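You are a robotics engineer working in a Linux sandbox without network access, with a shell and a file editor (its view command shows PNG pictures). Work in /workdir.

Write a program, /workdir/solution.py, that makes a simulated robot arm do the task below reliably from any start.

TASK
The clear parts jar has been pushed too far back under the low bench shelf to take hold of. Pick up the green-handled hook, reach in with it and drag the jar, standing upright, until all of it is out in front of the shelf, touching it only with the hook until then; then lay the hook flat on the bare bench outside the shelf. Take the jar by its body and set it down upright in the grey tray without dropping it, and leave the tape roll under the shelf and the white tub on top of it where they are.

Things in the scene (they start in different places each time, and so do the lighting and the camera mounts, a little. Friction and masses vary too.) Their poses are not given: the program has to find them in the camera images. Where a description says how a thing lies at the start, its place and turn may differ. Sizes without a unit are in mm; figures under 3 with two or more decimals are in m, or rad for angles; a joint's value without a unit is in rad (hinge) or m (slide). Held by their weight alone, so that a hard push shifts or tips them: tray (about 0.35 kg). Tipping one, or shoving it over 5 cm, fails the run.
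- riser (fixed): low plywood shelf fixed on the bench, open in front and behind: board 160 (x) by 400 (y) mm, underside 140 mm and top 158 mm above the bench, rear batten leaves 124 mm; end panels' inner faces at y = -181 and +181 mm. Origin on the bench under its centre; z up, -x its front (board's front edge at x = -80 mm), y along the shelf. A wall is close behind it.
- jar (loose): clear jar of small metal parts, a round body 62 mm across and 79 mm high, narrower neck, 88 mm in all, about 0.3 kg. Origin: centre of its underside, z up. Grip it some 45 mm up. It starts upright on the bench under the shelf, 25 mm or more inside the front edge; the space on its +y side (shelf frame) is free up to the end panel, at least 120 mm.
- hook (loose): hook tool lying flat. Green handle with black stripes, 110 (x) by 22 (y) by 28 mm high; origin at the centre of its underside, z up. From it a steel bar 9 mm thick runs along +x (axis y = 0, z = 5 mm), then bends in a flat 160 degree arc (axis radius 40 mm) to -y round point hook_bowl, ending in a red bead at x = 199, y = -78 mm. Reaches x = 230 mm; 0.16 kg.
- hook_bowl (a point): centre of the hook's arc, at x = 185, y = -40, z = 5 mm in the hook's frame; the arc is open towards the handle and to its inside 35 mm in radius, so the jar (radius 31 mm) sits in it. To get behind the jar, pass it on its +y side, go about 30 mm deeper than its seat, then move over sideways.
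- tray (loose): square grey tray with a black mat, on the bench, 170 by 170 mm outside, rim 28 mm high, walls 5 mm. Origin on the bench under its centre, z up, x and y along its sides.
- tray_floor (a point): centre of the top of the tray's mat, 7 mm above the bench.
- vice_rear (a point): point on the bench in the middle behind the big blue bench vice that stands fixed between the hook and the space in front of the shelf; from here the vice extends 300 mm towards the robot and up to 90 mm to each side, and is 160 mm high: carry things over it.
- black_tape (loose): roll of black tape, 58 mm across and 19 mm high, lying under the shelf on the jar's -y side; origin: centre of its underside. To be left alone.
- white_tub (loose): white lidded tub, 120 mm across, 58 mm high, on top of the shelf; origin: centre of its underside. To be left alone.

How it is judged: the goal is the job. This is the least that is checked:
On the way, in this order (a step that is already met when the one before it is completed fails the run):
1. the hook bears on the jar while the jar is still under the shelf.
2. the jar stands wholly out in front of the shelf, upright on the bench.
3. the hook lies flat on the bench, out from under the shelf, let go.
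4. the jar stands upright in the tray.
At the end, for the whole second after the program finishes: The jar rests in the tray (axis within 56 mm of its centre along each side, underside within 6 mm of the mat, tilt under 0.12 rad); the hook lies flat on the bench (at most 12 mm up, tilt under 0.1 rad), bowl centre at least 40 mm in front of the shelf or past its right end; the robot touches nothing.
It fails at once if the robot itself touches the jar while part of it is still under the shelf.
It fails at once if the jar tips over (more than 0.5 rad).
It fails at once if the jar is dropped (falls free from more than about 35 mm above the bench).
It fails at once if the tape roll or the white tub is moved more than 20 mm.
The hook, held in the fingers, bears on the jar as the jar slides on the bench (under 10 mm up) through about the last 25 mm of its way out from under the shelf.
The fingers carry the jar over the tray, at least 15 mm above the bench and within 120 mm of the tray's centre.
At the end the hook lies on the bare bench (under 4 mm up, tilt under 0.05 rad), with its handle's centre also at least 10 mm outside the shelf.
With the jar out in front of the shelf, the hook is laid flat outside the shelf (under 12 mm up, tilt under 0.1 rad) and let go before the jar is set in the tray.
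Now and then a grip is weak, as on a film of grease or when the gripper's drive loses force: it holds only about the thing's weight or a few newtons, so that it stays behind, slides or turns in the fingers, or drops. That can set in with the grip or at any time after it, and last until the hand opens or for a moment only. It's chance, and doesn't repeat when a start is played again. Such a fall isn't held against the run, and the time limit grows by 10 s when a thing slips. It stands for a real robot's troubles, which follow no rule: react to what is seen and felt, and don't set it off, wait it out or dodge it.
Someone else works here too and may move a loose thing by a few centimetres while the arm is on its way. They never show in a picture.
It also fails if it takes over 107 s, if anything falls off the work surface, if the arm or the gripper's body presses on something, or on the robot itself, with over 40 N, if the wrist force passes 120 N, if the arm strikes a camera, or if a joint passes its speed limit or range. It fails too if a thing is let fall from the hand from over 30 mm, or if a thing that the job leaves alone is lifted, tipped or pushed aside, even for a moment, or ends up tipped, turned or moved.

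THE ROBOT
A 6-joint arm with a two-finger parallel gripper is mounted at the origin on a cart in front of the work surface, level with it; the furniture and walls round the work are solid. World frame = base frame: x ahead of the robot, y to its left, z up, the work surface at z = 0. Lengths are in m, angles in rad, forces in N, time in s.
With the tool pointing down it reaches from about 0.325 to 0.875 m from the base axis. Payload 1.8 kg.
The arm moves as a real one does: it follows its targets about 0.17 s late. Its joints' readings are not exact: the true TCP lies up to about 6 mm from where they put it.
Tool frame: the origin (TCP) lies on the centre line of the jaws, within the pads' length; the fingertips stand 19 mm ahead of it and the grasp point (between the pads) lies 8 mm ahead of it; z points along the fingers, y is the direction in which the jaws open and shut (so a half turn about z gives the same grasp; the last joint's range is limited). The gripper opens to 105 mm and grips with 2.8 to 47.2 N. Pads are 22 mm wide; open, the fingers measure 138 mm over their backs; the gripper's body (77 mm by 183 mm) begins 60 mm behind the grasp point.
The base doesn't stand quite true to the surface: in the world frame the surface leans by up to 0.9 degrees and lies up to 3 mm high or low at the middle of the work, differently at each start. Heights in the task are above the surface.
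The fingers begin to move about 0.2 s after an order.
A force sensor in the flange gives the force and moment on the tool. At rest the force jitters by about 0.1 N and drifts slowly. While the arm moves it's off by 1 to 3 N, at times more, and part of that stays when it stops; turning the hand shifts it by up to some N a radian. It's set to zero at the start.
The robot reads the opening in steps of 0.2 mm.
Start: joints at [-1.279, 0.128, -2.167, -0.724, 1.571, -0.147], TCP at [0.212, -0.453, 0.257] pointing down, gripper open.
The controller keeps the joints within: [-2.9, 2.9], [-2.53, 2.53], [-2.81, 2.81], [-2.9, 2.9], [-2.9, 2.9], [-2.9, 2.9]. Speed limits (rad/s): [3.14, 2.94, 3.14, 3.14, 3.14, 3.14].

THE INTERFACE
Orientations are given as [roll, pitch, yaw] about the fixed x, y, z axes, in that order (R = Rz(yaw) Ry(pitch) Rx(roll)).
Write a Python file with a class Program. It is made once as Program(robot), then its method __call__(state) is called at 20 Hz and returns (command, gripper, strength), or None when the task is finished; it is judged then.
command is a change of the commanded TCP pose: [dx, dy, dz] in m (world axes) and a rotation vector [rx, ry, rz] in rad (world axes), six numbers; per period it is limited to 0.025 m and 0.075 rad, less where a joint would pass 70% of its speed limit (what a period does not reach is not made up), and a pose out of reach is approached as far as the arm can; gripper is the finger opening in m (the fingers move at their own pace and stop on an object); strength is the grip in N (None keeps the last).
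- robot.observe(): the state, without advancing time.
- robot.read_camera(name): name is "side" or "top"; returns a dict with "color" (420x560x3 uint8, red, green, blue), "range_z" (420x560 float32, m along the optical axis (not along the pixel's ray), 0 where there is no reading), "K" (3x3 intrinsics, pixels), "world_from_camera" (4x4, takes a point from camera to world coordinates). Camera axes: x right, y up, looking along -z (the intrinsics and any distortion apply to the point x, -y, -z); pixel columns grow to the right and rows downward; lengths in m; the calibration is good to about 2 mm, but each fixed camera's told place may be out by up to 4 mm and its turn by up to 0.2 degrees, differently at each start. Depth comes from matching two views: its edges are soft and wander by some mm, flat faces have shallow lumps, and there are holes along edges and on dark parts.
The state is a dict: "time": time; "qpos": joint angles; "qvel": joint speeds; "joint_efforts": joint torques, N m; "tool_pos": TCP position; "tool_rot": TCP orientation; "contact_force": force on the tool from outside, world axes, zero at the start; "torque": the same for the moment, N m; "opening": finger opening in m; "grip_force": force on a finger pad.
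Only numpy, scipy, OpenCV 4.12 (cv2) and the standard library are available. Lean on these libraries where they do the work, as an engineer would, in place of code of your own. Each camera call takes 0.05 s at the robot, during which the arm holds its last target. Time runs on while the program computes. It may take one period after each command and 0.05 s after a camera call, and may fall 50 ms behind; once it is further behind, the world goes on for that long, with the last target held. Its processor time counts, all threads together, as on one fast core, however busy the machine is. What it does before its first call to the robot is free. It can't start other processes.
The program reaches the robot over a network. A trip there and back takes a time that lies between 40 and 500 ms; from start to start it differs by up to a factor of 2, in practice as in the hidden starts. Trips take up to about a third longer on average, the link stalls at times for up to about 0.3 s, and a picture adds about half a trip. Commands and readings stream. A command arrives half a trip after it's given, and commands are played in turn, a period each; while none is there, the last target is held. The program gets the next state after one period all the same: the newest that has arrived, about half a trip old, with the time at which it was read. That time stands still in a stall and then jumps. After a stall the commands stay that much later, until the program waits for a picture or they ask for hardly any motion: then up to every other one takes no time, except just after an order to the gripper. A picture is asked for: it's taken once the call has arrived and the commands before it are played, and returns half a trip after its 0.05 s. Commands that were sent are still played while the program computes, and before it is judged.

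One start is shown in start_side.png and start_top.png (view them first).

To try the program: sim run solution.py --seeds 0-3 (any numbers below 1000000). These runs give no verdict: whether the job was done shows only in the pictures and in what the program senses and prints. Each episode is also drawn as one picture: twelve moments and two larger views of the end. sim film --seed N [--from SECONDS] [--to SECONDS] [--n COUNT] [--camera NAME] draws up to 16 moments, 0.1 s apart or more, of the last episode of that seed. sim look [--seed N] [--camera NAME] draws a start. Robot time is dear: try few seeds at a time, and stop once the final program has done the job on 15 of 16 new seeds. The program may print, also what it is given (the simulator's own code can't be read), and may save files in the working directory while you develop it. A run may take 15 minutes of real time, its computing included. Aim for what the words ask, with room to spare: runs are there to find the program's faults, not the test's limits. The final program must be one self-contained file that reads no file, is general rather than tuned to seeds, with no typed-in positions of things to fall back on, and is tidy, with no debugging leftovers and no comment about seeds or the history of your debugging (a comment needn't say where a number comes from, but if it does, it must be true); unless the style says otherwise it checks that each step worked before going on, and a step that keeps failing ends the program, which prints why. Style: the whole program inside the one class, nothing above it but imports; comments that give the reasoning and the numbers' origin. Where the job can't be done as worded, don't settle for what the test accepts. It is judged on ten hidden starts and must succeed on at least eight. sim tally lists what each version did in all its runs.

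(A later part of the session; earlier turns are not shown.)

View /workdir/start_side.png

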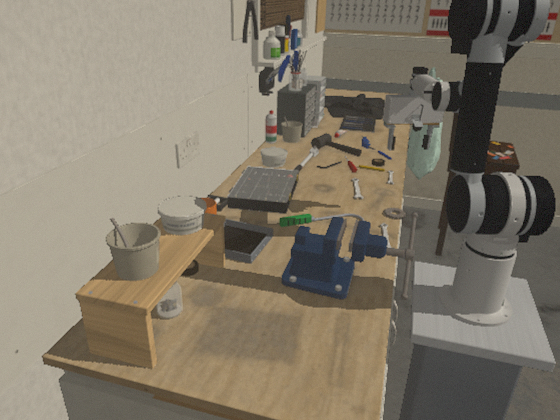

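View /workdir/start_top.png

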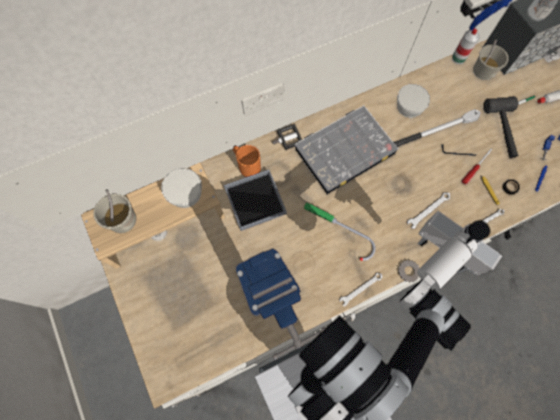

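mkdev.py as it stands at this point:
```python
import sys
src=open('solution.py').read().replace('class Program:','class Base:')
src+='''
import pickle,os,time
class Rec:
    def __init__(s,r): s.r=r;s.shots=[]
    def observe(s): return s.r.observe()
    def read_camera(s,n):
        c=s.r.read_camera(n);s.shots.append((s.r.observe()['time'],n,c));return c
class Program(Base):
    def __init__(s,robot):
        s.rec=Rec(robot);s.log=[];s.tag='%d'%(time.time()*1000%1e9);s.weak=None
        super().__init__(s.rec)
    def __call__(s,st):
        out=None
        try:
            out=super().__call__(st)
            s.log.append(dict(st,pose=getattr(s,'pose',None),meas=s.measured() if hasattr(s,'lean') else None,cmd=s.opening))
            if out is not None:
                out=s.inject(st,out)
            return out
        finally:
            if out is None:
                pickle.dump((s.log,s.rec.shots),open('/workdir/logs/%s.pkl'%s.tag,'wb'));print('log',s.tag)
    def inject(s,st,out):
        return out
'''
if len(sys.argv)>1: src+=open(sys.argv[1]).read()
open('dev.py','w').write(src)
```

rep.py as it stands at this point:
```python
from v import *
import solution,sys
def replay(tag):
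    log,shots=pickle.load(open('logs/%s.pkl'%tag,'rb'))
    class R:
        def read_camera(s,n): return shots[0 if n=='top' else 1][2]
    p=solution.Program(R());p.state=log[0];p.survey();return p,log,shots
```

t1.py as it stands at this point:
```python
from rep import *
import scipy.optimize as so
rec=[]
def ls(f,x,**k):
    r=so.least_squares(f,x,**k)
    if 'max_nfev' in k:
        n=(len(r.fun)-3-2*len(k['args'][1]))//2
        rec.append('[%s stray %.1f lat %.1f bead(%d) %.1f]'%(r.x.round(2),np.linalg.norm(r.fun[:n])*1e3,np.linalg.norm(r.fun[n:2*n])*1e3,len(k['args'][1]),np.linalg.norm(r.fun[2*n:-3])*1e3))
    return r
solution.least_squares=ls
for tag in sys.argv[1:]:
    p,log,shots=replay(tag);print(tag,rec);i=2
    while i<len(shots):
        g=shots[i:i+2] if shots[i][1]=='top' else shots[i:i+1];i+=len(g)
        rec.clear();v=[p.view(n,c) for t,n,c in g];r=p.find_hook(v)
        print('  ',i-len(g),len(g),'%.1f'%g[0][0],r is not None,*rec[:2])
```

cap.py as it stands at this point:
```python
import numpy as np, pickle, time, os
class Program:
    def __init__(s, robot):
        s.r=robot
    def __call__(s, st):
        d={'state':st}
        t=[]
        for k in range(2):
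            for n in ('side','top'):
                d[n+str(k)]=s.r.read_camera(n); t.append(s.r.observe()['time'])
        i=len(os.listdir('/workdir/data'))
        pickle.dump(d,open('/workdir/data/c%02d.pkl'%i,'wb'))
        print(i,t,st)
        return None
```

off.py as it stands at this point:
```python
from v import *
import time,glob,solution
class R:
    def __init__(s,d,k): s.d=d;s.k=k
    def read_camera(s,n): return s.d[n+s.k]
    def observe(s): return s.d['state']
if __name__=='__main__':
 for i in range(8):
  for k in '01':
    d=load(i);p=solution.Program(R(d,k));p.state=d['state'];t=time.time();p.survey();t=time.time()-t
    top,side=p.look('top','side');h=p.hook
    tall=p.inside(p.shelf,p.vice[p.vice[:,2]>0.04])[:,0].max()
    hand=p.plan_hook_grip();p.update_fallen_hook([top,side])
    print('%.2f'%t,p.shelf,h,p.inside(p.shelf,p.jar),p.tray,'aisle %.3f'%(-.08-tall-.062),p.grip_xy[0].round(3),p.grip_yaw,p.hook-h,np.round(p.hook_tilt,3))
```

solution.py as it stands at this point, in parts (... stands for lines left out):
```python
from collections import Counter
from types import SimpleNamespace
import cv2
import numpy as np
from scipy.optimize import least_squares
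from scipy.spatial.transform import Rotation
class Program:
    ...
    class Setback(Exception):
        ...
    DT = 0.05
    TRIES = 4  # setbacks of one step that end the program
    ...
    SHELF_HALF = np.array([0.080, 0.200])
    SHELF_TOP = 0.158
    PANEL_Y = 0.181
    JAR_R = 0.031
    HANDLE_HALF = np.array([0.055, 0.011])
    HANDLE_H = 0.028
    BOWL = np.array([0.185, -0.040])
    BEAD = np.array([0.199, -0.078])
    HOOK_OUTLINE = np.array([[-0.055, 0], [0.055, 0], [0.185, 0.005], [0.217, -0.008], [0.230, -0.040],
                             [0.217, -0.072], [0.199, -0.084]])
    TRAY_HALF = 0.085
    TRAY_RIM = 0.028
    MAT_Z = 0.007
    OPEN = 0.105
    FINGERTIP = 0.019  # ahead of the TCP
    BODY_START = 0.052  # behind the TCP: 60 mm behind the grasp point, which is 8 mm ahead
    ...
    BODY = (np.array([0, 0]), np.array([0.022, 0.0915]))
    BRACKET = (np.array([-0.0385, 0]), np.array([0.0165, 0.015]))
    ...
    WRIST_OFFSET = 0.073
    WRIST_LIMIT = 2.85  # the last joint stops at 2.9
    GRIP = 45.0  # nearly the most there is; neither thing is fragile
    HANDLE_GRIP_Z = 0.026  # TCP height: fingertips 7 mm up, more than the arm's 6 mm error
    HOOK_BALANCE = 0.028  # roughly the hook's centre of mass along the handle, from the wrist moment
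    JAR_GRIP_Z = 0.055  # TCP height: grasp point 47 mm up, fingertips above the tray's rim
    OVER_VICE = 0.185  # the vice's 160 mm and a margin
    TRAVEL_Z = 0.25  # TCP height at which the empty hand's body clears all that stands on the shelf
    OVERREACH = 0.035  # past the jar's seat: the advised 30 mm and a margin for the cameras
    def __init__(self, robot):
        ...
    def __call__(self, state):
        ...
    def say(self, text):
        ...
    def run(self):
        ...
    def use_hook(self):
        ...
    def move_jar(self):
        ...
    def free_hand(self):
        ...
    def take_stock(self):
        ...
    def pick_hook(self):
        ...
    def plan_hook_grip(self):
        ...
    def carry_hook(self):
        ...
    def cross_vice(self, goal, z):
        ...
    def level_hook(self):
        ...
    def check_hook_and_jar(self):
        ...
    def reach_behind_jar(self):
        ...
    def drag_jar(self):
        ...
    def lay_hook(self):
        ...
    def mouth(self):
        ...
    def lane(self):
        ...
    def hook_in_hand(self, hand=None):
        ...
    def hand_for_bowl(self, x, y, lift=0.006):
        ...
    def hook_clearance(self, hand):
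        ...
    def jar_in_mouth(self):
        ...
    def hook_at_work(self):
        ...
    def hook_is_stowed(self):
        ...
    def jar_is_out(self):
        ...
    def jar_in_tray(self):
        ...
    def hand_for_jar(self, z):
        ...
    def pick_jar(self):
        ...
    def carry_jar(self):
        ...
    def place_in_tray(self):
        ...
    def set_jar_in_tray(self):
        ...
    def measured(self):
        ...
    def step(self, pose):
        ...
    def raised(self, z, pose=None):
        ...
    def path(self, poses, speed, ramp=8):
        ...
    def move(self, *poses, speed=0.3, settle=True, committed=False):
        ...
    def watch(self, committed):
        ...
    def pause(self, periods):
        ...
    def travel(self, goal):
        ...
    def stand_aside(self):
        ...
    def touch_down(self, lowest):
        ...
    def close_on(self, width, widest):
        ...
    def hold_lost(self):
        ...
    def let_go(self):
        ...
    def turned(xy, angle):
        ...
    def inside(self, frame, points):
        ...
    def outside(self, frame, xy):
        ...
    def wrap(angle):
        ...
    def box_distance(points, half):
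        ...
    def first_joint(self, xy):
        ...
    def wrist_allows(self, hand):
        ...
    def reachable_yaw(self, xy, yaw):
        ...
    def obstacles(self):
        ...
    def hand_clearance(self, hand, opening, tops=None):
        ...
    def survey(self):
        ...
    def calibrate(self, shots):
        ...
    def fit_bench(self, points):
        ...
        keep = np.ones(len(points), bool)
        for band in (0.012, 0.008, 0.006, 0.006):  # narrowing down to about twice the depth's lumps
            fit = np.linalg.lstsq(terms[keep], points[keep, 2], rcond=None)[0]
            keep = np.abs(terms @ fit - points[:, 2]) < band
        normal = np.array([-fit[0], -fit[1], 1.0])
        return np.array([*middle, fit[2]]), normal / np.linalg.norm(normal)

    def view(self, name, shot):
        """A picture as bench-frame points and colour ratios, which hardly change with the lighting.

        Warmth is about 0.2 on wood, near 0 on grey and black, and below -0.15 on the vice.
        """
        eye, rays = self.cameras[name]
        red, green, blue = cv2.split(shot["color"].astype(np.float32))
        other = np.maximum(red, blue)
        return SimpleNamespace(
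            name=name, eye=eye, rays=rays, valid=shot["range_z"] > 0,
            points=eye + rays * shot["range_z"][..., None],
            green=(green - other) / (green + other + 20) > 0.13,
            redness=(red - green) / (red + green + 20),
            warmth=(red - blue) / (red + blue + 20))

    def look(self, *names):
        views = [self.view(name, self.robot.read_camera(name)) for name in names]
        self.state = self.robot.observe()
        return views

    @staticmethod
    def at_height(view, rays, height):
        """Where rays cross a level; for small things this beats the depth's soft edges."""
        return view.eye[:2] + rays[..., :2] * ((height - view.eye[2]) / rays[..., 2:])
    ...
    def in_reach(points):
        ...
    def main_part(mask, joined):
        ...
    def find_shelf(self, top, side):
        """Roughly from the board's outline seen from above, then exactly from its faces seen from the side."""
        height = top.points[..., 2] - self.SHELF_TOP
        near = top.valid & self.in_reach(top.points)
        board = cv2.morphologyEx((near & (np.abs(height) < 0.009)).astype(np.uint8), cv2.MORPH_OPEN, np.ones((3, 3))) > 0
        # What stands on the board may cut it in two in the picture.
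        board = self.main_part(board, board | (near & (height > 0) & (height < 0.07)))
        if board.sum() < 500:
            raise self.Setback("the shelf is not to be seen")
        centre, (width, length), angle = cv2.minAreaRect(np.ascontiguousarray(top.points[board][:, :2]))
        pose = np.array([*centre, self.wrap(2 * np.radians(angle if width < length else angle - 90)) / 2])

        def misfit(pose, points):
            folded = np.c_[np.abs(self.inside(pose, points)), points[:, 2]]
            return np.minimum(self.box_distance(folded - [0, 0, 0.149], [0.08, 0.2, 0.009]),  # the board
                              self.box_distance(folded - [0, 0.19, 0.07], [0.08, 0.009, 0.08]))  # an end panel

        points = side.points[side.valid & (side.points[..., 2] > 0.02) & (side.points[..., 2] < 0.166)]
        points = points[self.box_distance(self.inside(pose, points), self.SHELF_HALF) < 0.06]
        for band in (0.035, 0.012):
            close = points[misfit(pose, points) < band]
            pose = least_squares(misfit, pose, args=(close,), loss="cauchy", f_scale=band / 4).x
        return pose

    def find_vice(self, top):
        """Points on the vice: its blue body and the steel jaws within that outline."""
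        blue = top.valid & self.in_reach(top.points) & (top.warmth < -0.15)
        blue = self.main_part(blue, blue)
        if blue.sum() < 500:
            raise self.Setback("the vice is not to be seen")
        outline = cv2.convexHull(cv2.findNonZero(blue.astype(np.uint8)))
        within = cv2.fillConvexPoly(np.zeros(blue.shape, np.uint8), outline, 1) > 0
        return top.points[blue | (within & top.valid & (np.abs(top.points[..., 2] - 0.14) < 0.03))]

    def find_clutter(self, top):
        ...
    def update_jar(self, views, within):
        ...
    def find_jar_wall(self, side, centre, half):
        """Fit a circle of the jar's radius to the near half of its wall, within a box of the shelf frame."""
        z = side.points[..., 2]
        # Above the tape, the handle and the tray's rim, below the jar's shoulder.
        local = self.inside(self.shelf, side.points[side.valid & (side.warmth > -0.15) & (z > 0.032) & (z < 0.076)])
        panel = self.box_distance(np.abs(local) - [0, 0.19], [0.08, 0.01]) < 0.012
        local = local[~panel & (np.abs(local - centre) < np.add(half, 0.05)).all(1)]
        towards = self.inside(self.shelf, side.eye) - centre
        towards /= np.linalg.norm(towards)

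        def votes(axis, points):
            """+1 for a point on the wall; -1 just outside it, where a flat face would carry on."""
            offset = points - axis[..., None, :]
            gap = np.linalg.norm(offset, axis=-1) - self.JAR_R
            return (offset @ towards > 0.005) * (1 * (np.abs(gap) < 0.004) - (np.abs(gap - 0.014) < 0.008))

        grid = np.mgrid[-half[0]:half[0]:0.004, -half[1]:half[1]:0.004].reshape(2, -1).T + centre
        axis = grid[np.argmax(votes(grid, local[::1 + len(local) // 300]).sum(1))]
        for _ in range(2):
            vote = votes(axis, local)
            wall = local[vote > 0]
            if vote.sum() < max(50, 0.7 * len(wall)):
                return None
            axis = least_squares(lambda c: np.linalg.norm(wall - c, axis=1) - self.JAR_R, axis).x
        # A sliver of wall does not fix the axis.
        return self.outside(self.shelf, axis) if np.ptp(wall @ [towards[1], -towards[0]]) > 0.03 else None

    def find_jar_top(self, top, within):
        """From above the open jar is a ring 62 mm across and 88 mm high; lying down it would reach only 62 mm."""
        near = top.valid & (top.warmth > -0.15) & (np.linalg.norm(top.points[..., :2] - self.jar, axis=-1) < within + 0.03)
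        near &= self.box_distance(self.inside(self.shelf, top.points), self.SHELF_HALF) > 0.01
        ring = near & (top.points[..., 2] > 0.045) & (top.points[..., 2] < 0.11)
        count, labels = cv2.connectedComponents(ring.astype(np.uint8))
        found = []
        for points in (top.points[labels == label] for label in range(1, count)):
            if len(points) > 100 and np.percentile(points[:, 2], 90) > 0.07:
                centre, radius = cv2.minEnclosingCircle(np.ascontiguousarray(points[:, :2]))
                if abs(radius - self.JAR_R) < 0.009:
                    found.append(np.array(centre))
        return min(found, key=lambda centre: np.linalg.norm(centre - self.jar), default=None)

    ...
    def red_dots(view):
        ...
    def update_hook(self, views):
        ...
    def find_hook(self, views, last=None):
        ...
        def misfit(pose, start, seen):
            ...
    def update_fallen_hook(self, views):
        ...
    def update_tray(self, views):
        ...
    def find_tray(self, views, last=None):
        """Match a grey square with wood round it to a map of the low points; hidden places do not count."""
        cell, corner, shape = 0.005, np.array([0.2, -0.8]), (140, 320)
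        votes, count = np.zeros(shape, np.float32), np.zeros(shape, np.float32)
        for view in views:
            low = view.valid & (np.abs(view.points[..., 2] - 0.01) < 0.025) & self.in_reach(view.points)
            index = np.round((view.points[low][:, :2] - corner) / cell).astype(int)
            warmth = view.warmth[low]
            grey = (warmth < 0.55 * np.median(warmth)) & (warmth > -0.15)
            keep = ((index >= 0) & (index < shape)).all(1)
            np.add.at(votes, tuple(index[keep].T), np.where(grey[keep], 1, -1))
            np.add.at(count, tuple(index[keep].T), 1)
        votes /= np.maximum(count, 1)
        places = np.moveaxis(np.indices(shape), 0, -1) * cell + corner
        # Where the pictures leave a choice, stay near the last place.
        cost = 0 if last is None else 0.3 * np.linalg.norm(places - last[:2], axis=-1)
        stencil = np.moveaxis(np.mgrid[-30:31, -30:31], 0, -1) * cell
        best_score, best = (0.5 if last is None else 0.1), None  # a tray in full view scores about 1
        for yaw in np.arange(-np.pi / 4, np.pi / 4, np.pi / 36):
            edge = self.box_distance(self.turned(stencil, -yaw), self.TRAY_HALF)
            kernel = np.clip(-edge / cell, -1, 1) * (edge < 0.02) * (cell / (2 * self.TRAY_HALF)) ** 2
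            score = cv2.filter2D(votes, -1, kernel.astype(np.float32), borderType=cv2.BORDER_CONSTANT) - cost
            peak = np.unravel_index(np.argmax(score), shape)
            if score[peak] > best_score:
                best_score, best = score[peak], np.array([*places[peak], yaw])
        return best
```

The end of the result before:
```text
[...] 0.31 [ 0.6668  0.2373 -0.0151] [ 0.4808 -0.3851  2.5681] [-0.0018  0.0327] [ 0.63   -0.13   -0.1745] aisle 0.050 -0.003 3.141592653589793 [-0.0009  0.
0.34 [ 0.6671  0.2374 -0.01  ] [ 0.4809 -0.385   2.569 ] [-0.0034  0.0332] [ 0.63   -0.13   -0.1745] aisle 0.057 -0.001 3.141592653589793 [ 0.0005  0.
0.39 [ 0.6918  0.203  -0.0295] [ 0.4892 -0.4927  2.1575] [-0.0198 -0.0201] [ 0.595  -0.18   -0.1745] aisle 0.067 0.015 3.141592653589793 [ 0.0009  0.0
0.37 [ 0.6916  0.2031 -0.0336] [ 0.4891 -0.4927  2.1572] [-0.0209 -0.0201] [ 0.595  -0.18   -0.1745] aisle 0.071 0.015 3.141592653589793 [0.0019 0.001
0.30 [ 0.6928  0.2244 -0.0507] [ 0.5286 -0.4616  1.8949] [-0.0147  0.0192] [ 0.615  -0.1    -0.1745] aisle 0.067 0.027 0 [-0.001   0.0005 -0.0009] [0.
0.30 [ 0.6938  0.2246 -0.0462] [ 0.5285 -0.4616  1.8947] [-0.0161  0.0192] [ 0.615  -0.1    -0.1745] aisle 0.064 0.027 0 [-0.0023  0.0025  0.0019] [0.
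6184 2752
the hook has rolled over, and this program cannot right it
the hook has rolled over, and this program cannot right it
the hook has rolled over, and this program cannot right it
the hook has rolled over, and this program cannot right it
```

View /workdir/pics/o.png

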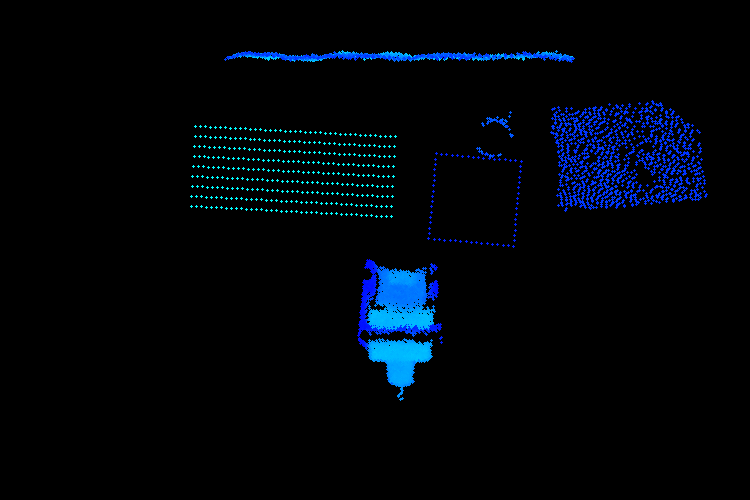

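```bash
cd /workdir; python3 mkdev.py dbg.py; sim run dev.py --seeds 12-19 | grep -vE " tray \[|drawn"
```

```text
seed 12: ran (61.63 s, 0.77 s of it while the program computed)
  peaks (forces smoothed over 0.04 s; joint_speed as a share of its limit): {'wrist_N': 24.63, 'joint_speed': 0.39}
  printed:
    [  0.0 s]  shelf [ 0.656  0.251 -0.05 ] hook [ 0.45  -0.493  2.409] jar [0.642 0.221]
    [  3.6 s]  hook True [ 0.456 -0.498  2.42 ]
    [ 17.1 s]  touch 0.0313 lowest 0.0140
    [ 17.5 s]  jar True [0.641 0.223] shelf-frame [-0.014 -0.029] top []
    [ 17.5 s]  grip [0.007 0.   ] -> [0.002 0.006] flip 3.1
    [ 20.3 s]  jar True [0.641 0.223] shelf-frame [-0.014 -0.029] top []
    [ 27.0 s]  jar True [0.492 0.237] shelf-frame [-0.163 -0.023] top []
    [ 32.4 s]  touch 0.0311 lowest 0.0213
    [ 38.0 s]  hook True [ 0.303  0.393 -0.063]
    [ 38.0 s]  jar True [0.491 0.236] shelf-frame [-0.164 -0.023] top [None]
    [ 55.5 s]  touch 0.0638 lowest 0.0500
    [ 60.1 s]  jar True [ 0.614 -0.173] shelf-frame [-0.021 -0.426] top [array([ 0.61760122, -0.17305265])]
    [ 60.1 s] done: the jar stands in the tray and the hook lies on the bench
    log 220071514
seed 13: ran (54.82 s, 0.82 s of it while the program computed)
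  peaks (forces smoothed over 0.04 s; joint_speed as a share of its limit): {'wrist_N': 20.15, 'joint_speed': 0.41}; upsets: ['hook was moved 32 mm at 1.8 s']
  printed:
    [  0.0 s]  shelf [0.711 0.233 0.006] hook [ 0.542 -0.224 -1.602] jar [0.688 0.243]
    [  3.5 s]  hook True [ 0.522 -0.252 -1.595]
    [  4.8 s]  hook True [ 0.522 -0.252 -1.594]
    [ 16.5 s]  touch 0.0299 lowest 0.0140
    [ 16.8 s]  jar True [0.686 0.241] shelf-frame [-0.026  0.007] top []
    [ 16.8 s]  grip [0.027 0.   ] -> [0.032 0.005] flip 0.0
    [ 19.1 s]  jar True [0.684 0.241] shelf-frame [-0.027  0.007] top []
    [ 26.1 s]  jar True [0.548 0.232] shelf-frame [-0.164 -0.001] top []
    [ 30.9 s]  touch 0.0301 lowest 0.0199
    [ 34.2 s]  hook True [ 0.35   0.372 -0.001]
    [ 34.2 s]  jar True [0.547 0.232] shelf-frame [-0.164 -0.   ] top [None]
    [ 48.8 s]  touch 0.0636 lowest 0.0500
    [ 53.3 s]  jar True [ 0.668 -0.136] shelf-frame [-0.046 -0.369] top [array([ 0.6773572 , -0.13302132])]
    [ 53.3 s] done: the jar stands in the tray and the hook lies on the bench
    log 220071330
seed 14: ran (2.04 s, 0.29 s of it while the program computed)
  peaks (forces smoothed over 0.04 s; joint_speed as a share of its limit): {'wrist_N': 0.01, 'joint_speed': 0.0}
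  printed:
    [  0.0 s] giving up: the jar is not to be seen
    log 220071363
seed 15: ran (2.19 s, 0.28 s of it while the program computed)
  peaks (forces smoothed over 0.04 s; joint_speed as a share of its limit): {'wrist_N': 0.01, 'joint_speed': 0.0}
  printed:
    [  0.0 s]  tray None
    [  0.0 s] giving up: the tray is not to be seen
    log 220071509
seed 16: ran (2.18 s, 0.38 s of it while the program computed)
  peaks (forces smoothed over 0.04 s; joint_speed as a share of its limit): {'wrist_N': 0.02, 'joint_speed': 0.0}
  printed:
    [  0.0 s] giving up: the jar is not to be seen
    log 220076742
seed 17: ran (2.27 s, 0.32 s of it while the program computed)
  peaks (forces smoothed over 0.04 s; joint_speed as a share of its limit): {'wrist_N': 0.01, 'joint_speed': 0.0}
  printed:
    [  0.0 s]  tray None
    [  0.0 s] giving up: the tray is not to be seen
    log 220077364
seed 18: ran (31.51 s, 0.68 s of it while the program computed)
  peaks (forces smoothed over 0.04 s; joint_speed as a share of its limit): {'wrist_N': 19.96, 'joint_speed': 0.46}; upsets: ['hook was moved 35 mm at 1.5 s']
  printed:
    [  0.0 s]  shelf [0.778 0.112 0.181] hook [ 0.352 -0.365 -0.271] jar [0.758 0.196]
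    [  3.2 s]  hook True [ 0.383 -0.348 -0.295]
    [  4.6 s]  hook True [ 0.381 -0.351 -0.278]
    [ 16.7 s]  touch 0.0287 lowest 0.0140
    [ 17.0 s]  jar True [0.759 0.194] shelf-frame [-0.004  0.084] top []
    [ 17.0 s]  grip [0.025 0.   ] -> [0.024 0.001] flip 0.0
    [ 19.5 s]  jar False [0.759 0.194] shelf-frame [-0.004  0.084] top []
    [ 20.8 s] dragging the jar: the hook is held too short to reach that far
    [ 23.2 s]  touch 0.0271 lowest 0.0160
    [ 25.7 s]  jar False [0.759 0.194] shelf-frame [-0.004  0.084] top [None]
    [ 25.7 s]  hook True [0.598 0.253 0.164]
    [ 29.9 s]  jar False [0.759 0.194] shelf-frame [-0.004  0.084] top [None]
    [ 29.9 s]  hook True [0.597 0.254 0.177]
    [ 29.9 s] giving up: the jar is not to be seen standing upright
    log 220082704
seed 19: ran (77.39 s, 1.01 s of it while the program computed)
  peaks (forces smoothed over 0.04 s; joint_speed as a share of its limit): {'wrist_N': 26.58, 'joint_speed': 0.41}
  printed:
    [  0.0 s]  shelf [ 0.709  0.257 -0.075] hook [ 0.535 -0.413  1.906] jar [0.7   0.271]
    [  4.8 s]  hook False [ 0.535 -0.413  1.906]
    [  7.9 s]  hook True [ 0.538 -0.414  1.907]
    [ 24.0 s]  touch 0.0301 lowest 0.0140
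    [ 24.2 s]  jar True [0.7   0.269] shelf-frame [-0.01   0.012] top []
    [ 24.2 s] carrying the hook: the hook does not lie in the hand as it was taken
    [ 26.1 s]  touch 0.0300 lowest 0.0160
    [ 28.6 s]  jar True [0.7  0.27] shelf-frame [-0.01   0.012] top [None]
    [ 28.6 s]  hook True [ 0.389  0.435 -0.077]
    [ 30.6 s]  hook True [ 0.389  0.434 -0.072]
    [ 37.8 s]  touch 0.0292 lowest 0.0140
    [ 38.1 s]  jar True [0.701 0.271] shelf-frame [-0.009  0.014] top []
    [ 38.1 s]  grip [0.027 0.   ] -> [ 0.026 -0.003] flip 0.0
    [ 40.5 s]  jar True [0.699 0.269] shelf-frame [-0.011  0.011] top []
    [ 47.8 s]  jar True [0.544 0.238] shelf-frame [-0.163 -0.031] top []
    [ 53.0 s]  touch 0.0296 lowest 0.0192
    [ 56.5 s]  hook True [ 0.359  0.393 -0.077]
    [ 56.5 s]  jar True [0.543 0.238] shelf-frame [-0.164 -0.031] top [None]
    [ 71.0 s]  touch 0.0636 lowest 0.0500
    [ 75.8 s]  jar True [ 0.657 -0.075] shelf-frame [-0.027 -0.334] top [array([ 0.65227842, -0.07498904])]
    [ 75.8 s] done: the jar stands in the tray and the hook lies on the bench
    log 220083073
8 run
```

```bash
cd /workdir; cat > t2.py <<'E'
from rep import *
rows=[]
for tag in sys.argv[1:]:
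    log,shots=pickle.load(open('logs/%s.pkl'%tag,'rb'))
    p=solution.Program(None);p.state={'time':0};p.calibrate({'top':shots[0][2],'side':shots[1][2]});top,side=[p.view(n,c) for t,n,c in shots[:2]]
    p.shelf=p.find_shelf(top,side);print(tag,p.shelf)
    a=shots[0][2]['color'][...,::-1].copy();b=shots[1][2]['color'][...,::-1].copy()
    c=cv2.applyColorMap(np.clip((top.points[...,2]-.1)/.15*255,0,255).astype('u1'),cv2.COLORMAP_TURBO);c[~top.valid]=0
    d=cv2.applyColorMap(np.clip((top.warmth+.1)/.4*255,0,255).astype('u1'),cv2.COLORMAP_TURBO)
    s=np.s_[120:340,50:400]
    rows.append(np.hstack([a[s],c[s],d[s],b[170:390,30:380]]))
cv2.imwrite('pics/o.png',cv2.resize(np.vstack(rows),None,fx=1.35,fy=1.35))
E
python3 t2.py 220071363 220071509 220076742 220077364 220082704; python3 t1.py 220083073 | head -6
```

View /workdir/pics/o.png

```text
220071363 [0.7065 0.2532 0.062 ]
220071509 [ 0.7497  0.2413 -0.0728]
220076742 [ 0.657   0.1523 -0.0588]
220077364 [ 0.7363  0.2379 -0.0285]
220082704 [0.778  0.1119 0.1806]
220083073 ['[[ 0.54 -0.41  1.91] stray 0.0 lat 5.4 bead(1) 0.1]']
   2 2 4.6 False [[ 0.54 -0.41  1.91] stray 18.1 lat 8.9 bead(2) 3.4] [[ 0.54 -0.41  1.91] stray 18.1 lat 8.9 bead(2) 3.4]
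   4 2 7.6 True [[ 0.54 -0.41  1.91] stray 0.0 lat 6.0 bead(2) 3.3] [[ 0.54 -0.41  1.91] stray 0.0 lat 6.0 bead(2) 3.3]
   6 1 24.2 False [[ 0.39  0.43 -0.07] stray 73.2 lat 24.8 bead(1) 8.1]
   7 2 28.3 True [[ 0.39  0.43 -0.08] stray 0.0 lat 10.4 bead(2) 2.2] [[ 0.4   0.43 -0.74] stray 34.1 lat 20.6 bead(1) 17.7]
   9 2 30.2 True [[ 0.39  0.43 -0.07] stray 0.0 lat 10.8 bead(2) 1.9] [[ 0.39  0.43 -0.07] stray 0.0 lat 10.8 bead(2) 1.9]
```

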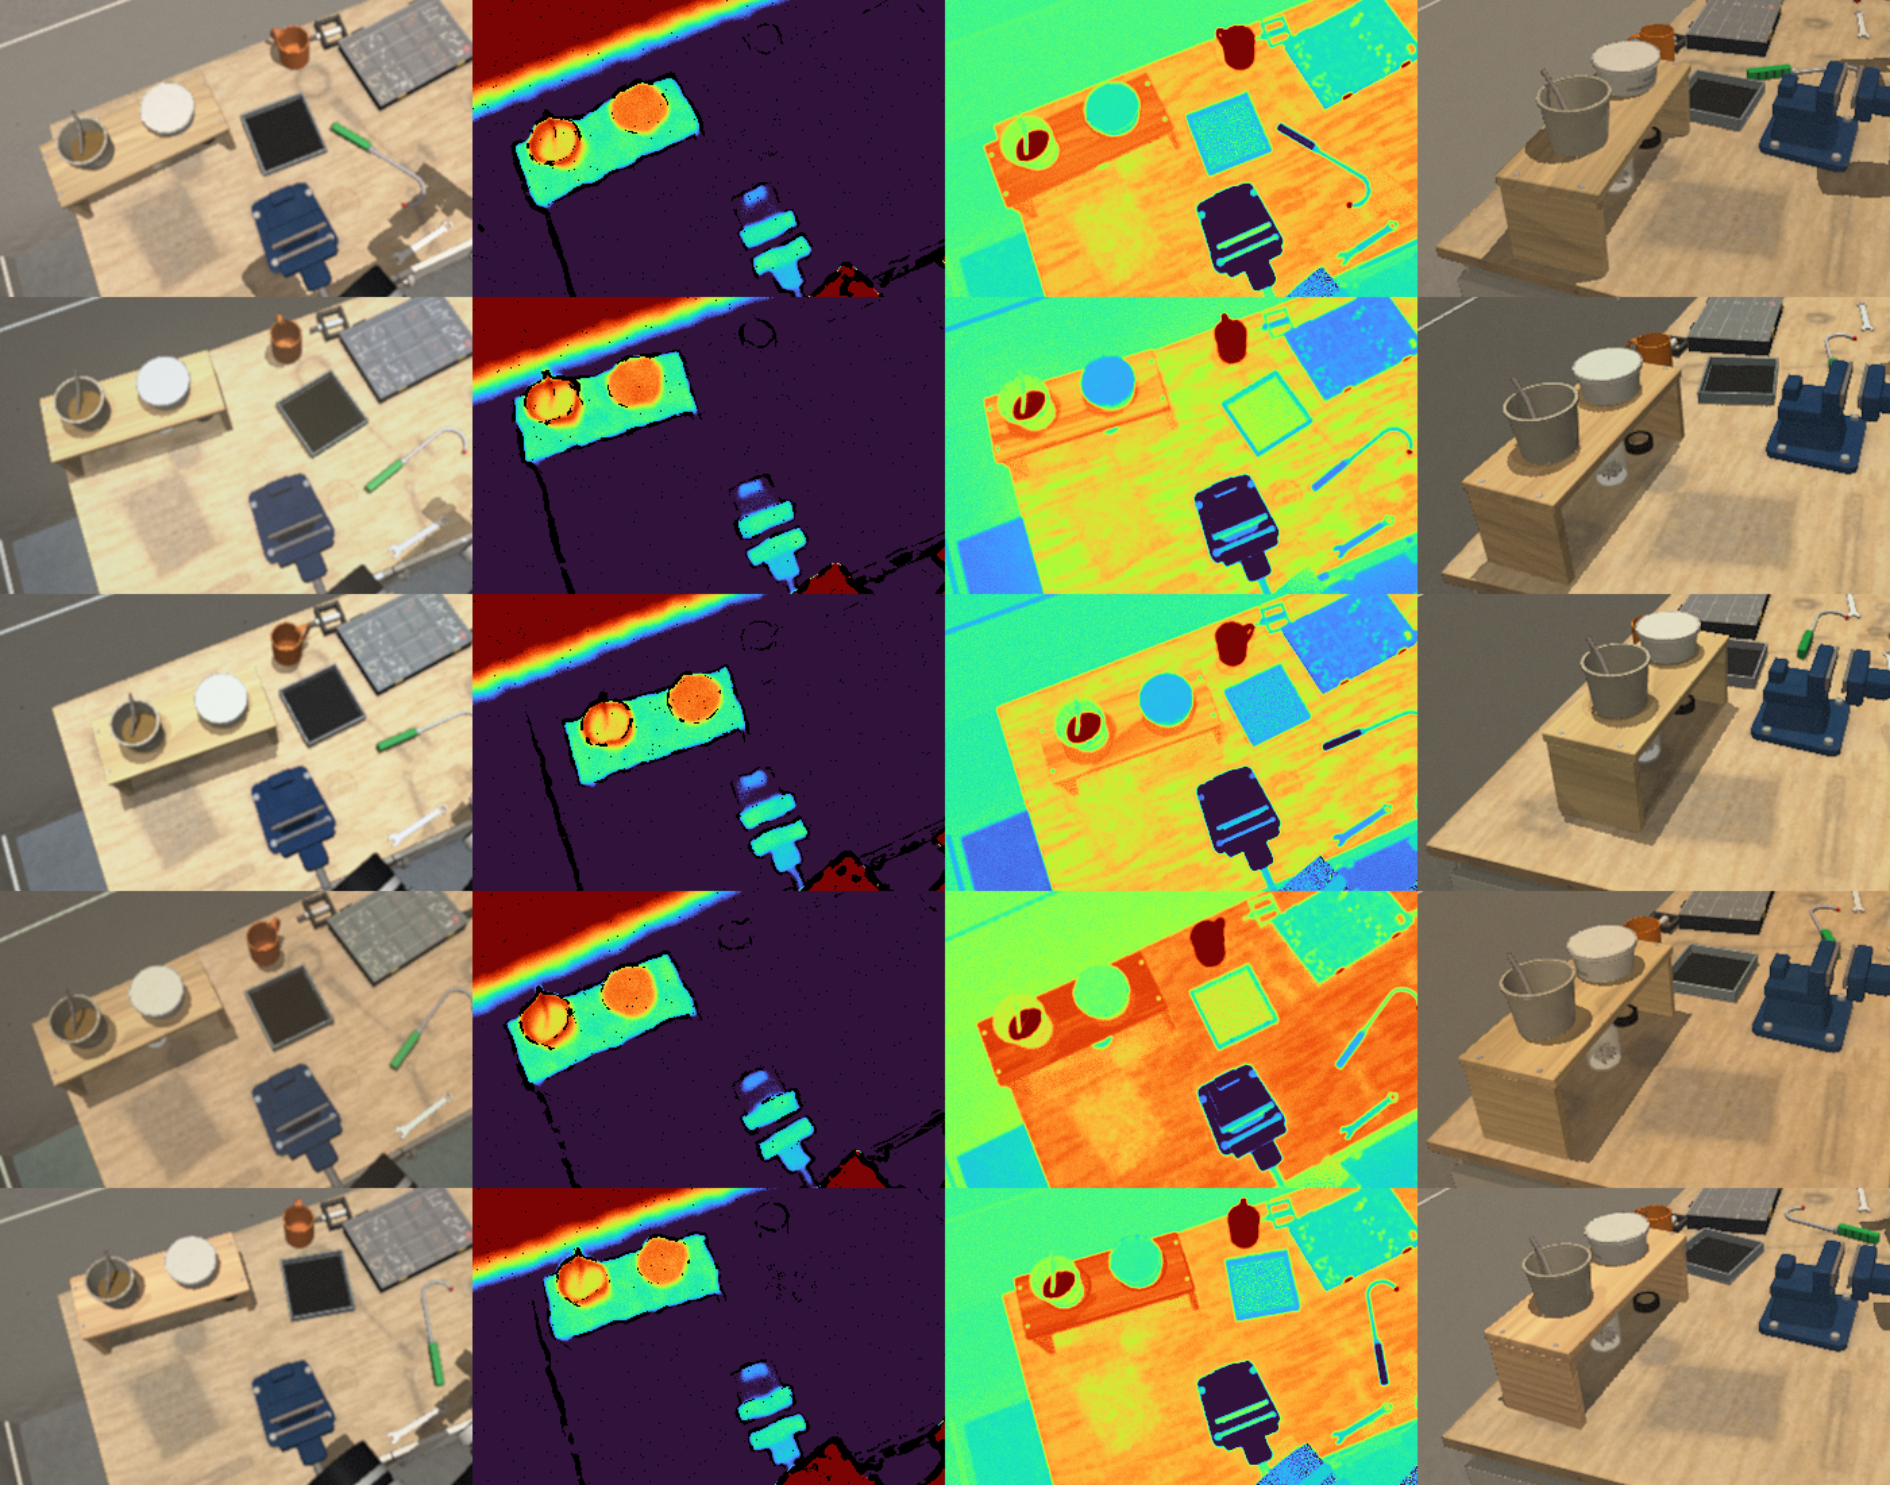

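```bash
cd /workdir; cat > cap.py <<'E'
import pickle, time
class Program:
    def __init__(s, robot): s.r=robot
    def __call__(s, st):
        sh=[(0,n,s.r.read_camera(n)) for n in('top','side')]
        pickle.dump(([st],sh),open('/workdir/logs/s%d.pkl'%(time.time()*1e4%1e9),'wb'))
E
sim run cap.py --seeds 100-131 | tail -1; python3 - <<'E'
from rep import *
p,log,shots=replay('220083073');ims=[]
for i in (2,3,6):
    v=p.view(*shots[i][1:]);im=shots[i][2]['color'][...,::-1].copy()
    g=v.green&v.valid&p.in_reach(v.points)&(abs(v.points[...,2])<.25);im[g]=(255,0,255);ims.append(im)
cv2.imwrite('pics/o.png',np.hstack(ims))
rows=[]
for tag in('220071363','220076742'):
    log,shots=pickle.load(open('logs/%s.pkl'%tag,'rb'))
    p.calibrate({'top':shots[0][2],'side':shots[1][2]});v=p.view(*shots[1][1:]);s=np.s_[255:335,140:240]
    c=cv2.applyColorMap(np.clip((v.points[...,2]+.005)/.08*255,0,255).astype('u1'),cv2.COLORMAP_TURBO);c[~v.valid]=0
    d=cv2.applyColorMap(np.clip((v.warmth+.1)/.4*255,0,255).astype('u1'),cv2.COLORMAP_TURBO)
    rows.append(np.hstack([shots[1][2]['color'][s][...,::-1],c[s],d[s]]))
cv2.imwrite('pics/o2.png',cv2.resize(np.vstack(rows),None,fx=6,fy=6,interpolation=0))
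E
```

View /workdir/pics/o.png

View /workdir/pics/o2.png

```text
32 run
```

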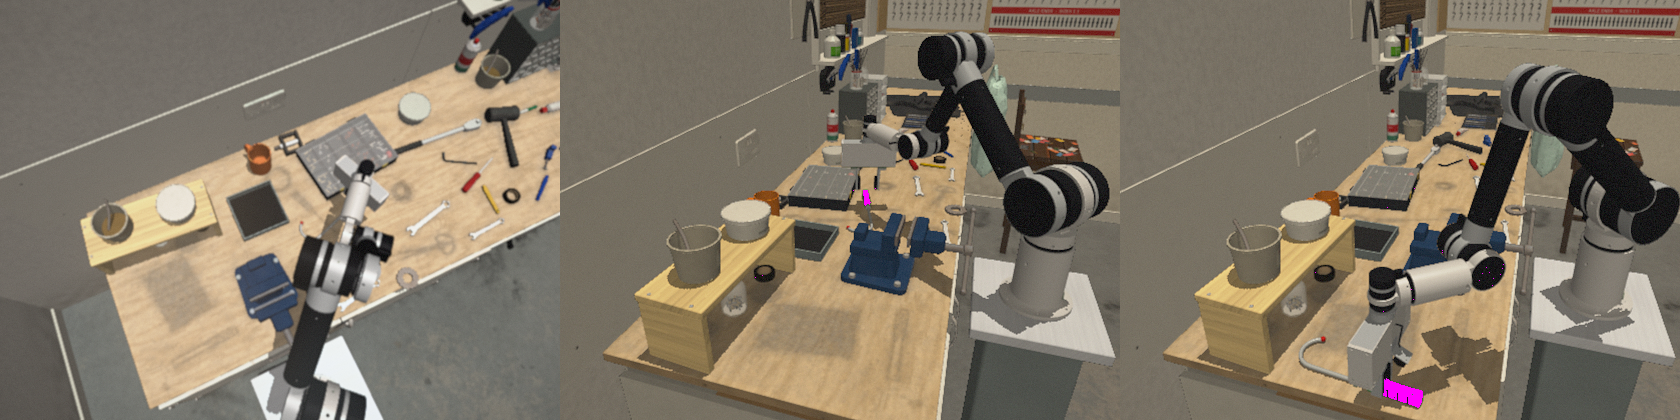

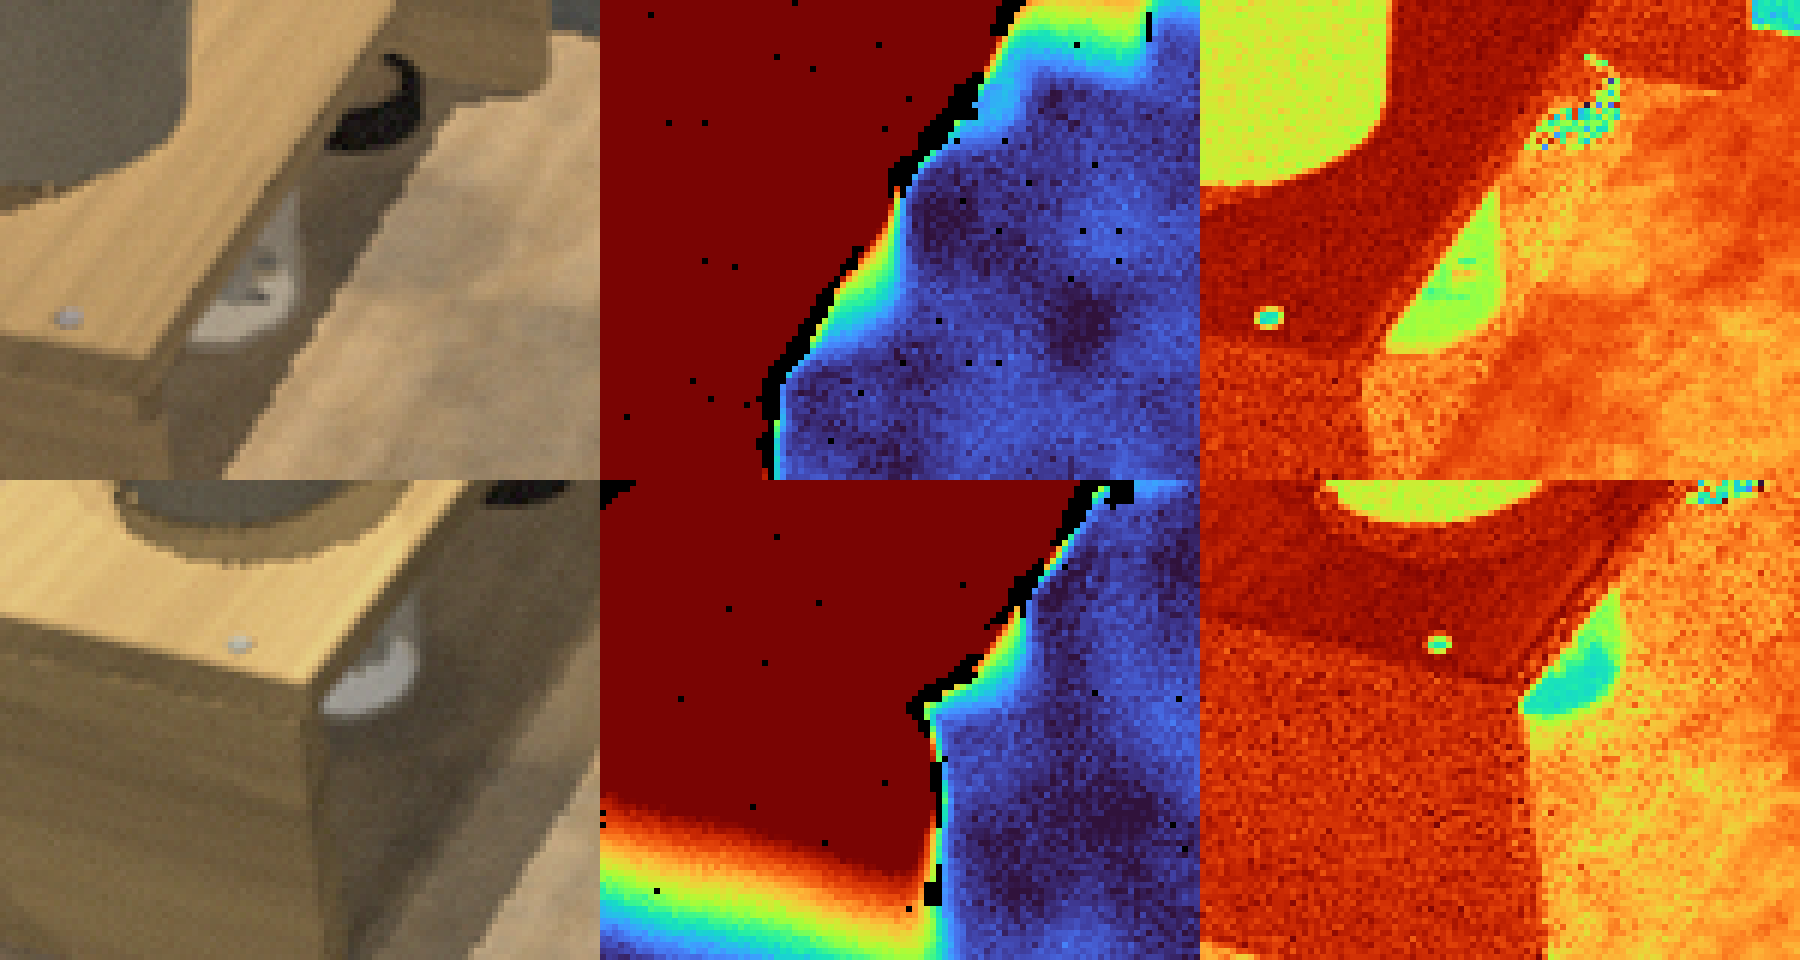

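```bash
cd /workdir; cat > ed.py <<'E'
s=open('solution.py').read()
def rep(a,b):
    global s
    assert s.count(a)==1,(s.count(a),a)
    s=s.replace(a,b)
def between(a,b,new):
    global s
    i=s.index(a);j=s.index(b,i);s=s[:i]+new+s[j:]
def save(): open('solution.py','w').write(s)
E
python3 - <<'E'
from ed import *
between('''    def view(self''','''    def look(self''','''    def view(self, name, shot):
        """A picture as bench-frame points and colour classes, from ratios that hardly change with the lighting."""
        eye, rays = self.cameras[name]
        points, valid = eye + rays * shot["range_z"][..., None], shot["range_z"] > 0
        red, green, blue = cv2.split(shot["color"].astype(np.float32))
        other = np.maximum(red, blue)
        bench = valid & self.in_reach(points) & (np.abs(points[..., 2]) < 0.01)
        # The constants in the divisors keep the noise on black parts from passing for colour.
        warmth = (red - blue) / (red + blue + 20)
        greenish = (green - other) / (green + other + 60) > 0.11
        return SimpleNamespace(
            name=name, eye=eye, rays=rays, valid=valid, points=points,
            green=cv2.morphologyEx(greenish.astype(np.uint8), cv2.MORPH_OPEN, np.ones((2, 2)), anchor=(0, 0)).astype(bool) & greenish,
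            redness=(red - green) / (red + green + 20),
            blue=warmth < -0.15,
            warmth=warmth / np.median(warmth[bench]),  # 1 on the bench's wood, near 0 on grey
            light=green / np.median(green[bench]))  # 1 on the lit bench, about 0.45 in shadow

''')
rep('''        greenish = (green - other) / (green + other + 60) > 0.11
''','''        greenish = ((green - other) / (green + other + 60) > 0.11).astype(np.uint8)
        _, blobs, stats, _ = cv2.connectedComponentsWithStats(greenish)
''')
rep("green=cv2.morphologyEx(greenish.astype(np.uint8), cv2.MORPH_OPEN, np.ones((2, 2)), anchor=(0, 0)).astype(bool) & greenish,","green=(blobs > 0) & (stats[blobs, cv2.CC_STAT_AREA] >= 6),")
rep("redness=(red - green) / (red + green + 20),","redness=(red - green) / (red + green + 20) * (red - green > 15),")
rep("(top.warmth < -0.15)","top.blue")
rep("near = top.valid & (top.warmth > -0.15) &","near = top.valid & ~top.blue &")
rep('''            warmth = view.warmth[low]
            grey = (warmth < 0.55 * np.median(warmth)) & (warmth > -0.15)
''','''            # Grey or black, however the light tints it; wood in shadow keeps more colour than that.
            grey = ((view.warmth * np.minimum(view.light, 0.65) < 0.33) & ~view.blue)[low]
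''')
rep('''        near = top.valid & self.in_reach(top.points)
        board =''','''        wall = np.median(top.points[top.valid & (height > 0.1) & (top.points[..., 0] > 0.5)][:, 0])
        near = top.valid & self.in_reach(top.points) & (top.points[..., 0] < wall - 0.025)
        board =''')
rep('''        return pose

    def find_vice''','''        if np.median(np.abs(misfit(pose, top.points[board]))) > 0.004 or misfit(pose, top.points[board]).max() > 0.025:
            raise self.Setback("the cameras disagree about the shelf")
        return pose

    def find_vice''')
between('''        z = side.points[..., 2]
        # Above the tape''','''        panel = self''','''        z = side.points[..., 2]
        # Greyer than wood and lighter than the tape; above the hook's bar and below the jar's shoulder.
        glass = side.valid & (side.warmth < 0.8) & (side.light > 0.25) & ~side.blue & ~side.green
        local = self.inside(self.shelf, side.points[glass & (z > 0.013) & (z < 0.076)])
''')
rep("if vote.sum() < max(50, 0.7 * len(wall)):","if vote.sum() < max(25, 0.6 * len(wall)):")
rep("> 0.03 else None","> 0.022 else None")
save()
E
cat > t3.py <<'E'
from rep import *
import glob
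def sil(p,side,c0):
    z0=p.inside(p.shelf,p.at_height(side,side.rays,0));z1=p.inside(p.shelf,p.at_height(side,side.rays,.079));zb=p.inside(p.shelf,p.at_height(side,side.rays,.14))
    e=p.inside(p.shelf,side.eye);t=(0.2-e[1])/(z0[...,1]-e[1]);xp=e[0]+t*(z0[...,0]-e[0])
    m=(zb[...,0]<-.085)&(xp<-.085)&(side.rays[...,2]<0)&(np.linalg.norm(z0-c0,axis=-1)<.17)&(side.light>.25)
    a,b=z0[m],z1[m];ev=np.clip((.78-side.warmth[m])/.15,-1,1)
    G=np.mgrid[-.02:.02:.001,-.02:.02:.001].reshape(2,-1).T+c0
    d=b-a;u=np.clip(((G[:,None]-a)*d).sum(-1)/(d*d).sum(-1),0,1);dist=np.linalg.norm(a+u[...,None]*d-G[:,None],axis=-1)
    sc=(np.clip((.031-dist)/.002+.5,0,1)*ev).sum(1);return G[sc.argmax()],sc.max()
E=[]
for f in sorted(glob.glob('logs/*.pkl')):
    log,shots=pickle.load(open(f,'rb'))
    p=solution.Program(None);p.state={'time':0};p.calibrate({'top':shots[0][2],'side':shots[1][2]});top,side=[p.view(n,c) for t,n,c in shots[:2]]
    try: p.shelf=p.find_shelf(top,side)
    except Exception as e: print(f,e);continue
    p.vice=p.find_vice(top);h=p.find_hook([top]);j=p.find_jar_wall(side,[0,0],[.07,.15]);t=p.find_tray([top])
    o=''
    if j is not None: j=p.inside(p.shelf,j);c,n=sil(p,side,j);o='%s d %s n %d'%(j.round(3),((j-c)*1e3).round(),n);E.append(j-c)
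    tall=p.inside(p.shelf,p.vice[p.vice[:,2]>0.04])[:,0].max()
    print(f[5:-4],p.shelf.round(3),None if h is None else h.round(2),None if t is None else t.round(3),'aisle %.3f'%(-.142-tall),len(p.vice),o or 'NOJAR')
print(np.mean(E,0),np.std(E,0))
E
python3 t3.py
```

```text
218806588 [0.742 0.185 0.067] [ 0.37 -0.39  0.9 ] [ 0.685 -0.145  0.175] aisle 0.139 2695 [-0.014 -0.015] d [-1.  5.] n 346
218806657 [ 0.705  0.181 -0.072] [ 0.38 -0.36 -0.84] [ 0.64  -0.175  0.   ] aisle 0.067 2735 [0.002 0.021] d [0. 1.] n 424
219670937 [0.742 0.185 0.067] [ 0.37 -0.39  0.9 ] [ 0.685 -0.145  0.175] aisle 0.139 2695 [-0.014 -0.015] d [-1.  5.] n 346
219670967 [0.661 0.154 0.006] [ 0.41 -0.37  1.58] [ 0.615 -0.185  0.   ] aisle 0.044 2634 [-0.022 -0.014] d [  9. -19.] n 469
219670983 [ 0.667  0.237 -0.004] [ 0.48 -0.39  2.57] [ 0.63  -0.13  -0.175] aisle 0.051 2356 [-0.003  0.028] d [3. 4.] n 299
219671111 [ 0.692  0.203 -0.029] [ 0.49 -0.49  2.16] [ 0.595 -0.18  -0.175] aisle 0.068 2541 [-0.019 -0.019] d [1. 5.] n 464
219819190 [ 0.657  0.213 -0.053] [ 0.46 -0.54  1.91] [ 0.6   -0.15  -0.087] aisle 0.030 2752 [-0.022 -0.003] d [-1.  1.] n 546
219819284 [ 0.679  0.237 -0.071] [ 0.45 -0.24 -1.45] [ 0.62  -0.07  -0.087] aisle 0.045 2679 [-0.011 -0.014] d [-1.  5.] n 411
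219819661 [0.746 0.229 0.045] [ 0.46 -0.48  2.35] [ 0.645 -0.155  0.175] aisle 0.134 2592 [-0.005  0.003] d [-6.  2.] n 295
220071330 [0.711 0.233 0.006] [ 0.54 -0.22 -1.6 ] [ 0.67 -0.13  0.  ] aisle 0.095 2458 [-0.024  0.01 ] d [-2.  3.] n 590
220071363 [0.706 0.253 0.062] [ 0.54 -0.22 -2.56] [ 0.62  -0.065  0.   ] aisle 0.101 2808 [-0.003 -0.001] d [0. 8.] n 206
220071509 [ 0.75   0.241 -0.073] [ 0.4  -0.25 -1.29] [ 0.61  -0.175  0.175] aisle 0.123 2113 [-0.006 -0.04 ] d [-3.  3.] n 469
220071514 [ 0.656  0.251 -0.05 ] [ 0.45 -0.49  2.41] [ 0.615 -0.17   0.175] aisle 0.023 2591 [-0.012 -0.03 ] d [0. 6.] n 371
220076742 [ 0.657  0.152 -0.059] [ 0.45 -0.32 -1.57] [ 0.615 -0.185  0.   ] aisle 0.034 2660 [0.005 0.024] d [16. -7.] n 220
220077364 [ 0.736  0.238 -0.028] [ 0.39 -0.3  -1.13] [ 0.63  -0.105  0.   ] aisle 0.120 1024 [-0.015 -0.019] d [1. 3.] n 543
220082704 [ 0.75   0.197 -0.07 ] [ 0.35 -0.37 -0.27] [ 0.665 -0.17  -0.175] aisle 0.119 2601 [ 0.007 -0.005] d [-2.  2.] n 363
220083073 [ 0.709  0.257 -0.075] [ 0.54 -0.41  1.91] [ 0.65 -0.08  0.  ] aisle 0.073 2347 [-0.011  0.012] d [0. 7.] n 609
s202202147 [ 0.694  0.188 -0.03 ] [ 0.43 -0.42  2.11] [ 0.625 -0.13  -0.175] aisle 0.072 2452 [-0.004 -0.011] d [-2.  5.] n 262
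Traceback (most recent call last):
  File "/workdir/t3.py", line 17, in <module>
    p.vice=p.find_vice(top);h=p.find_hook([top]);j=p.find_jar_wall(side,[0,0],[.07,.15]);t=p.find_tray([top])
           ~~~~~~~~~~~^^^^^
  File "/workdir/solution.py", line 765, in find_vice
    raise self.Setback("the vice is not to be seen")
solution.Program.Setback: the vice is not to be seen
```

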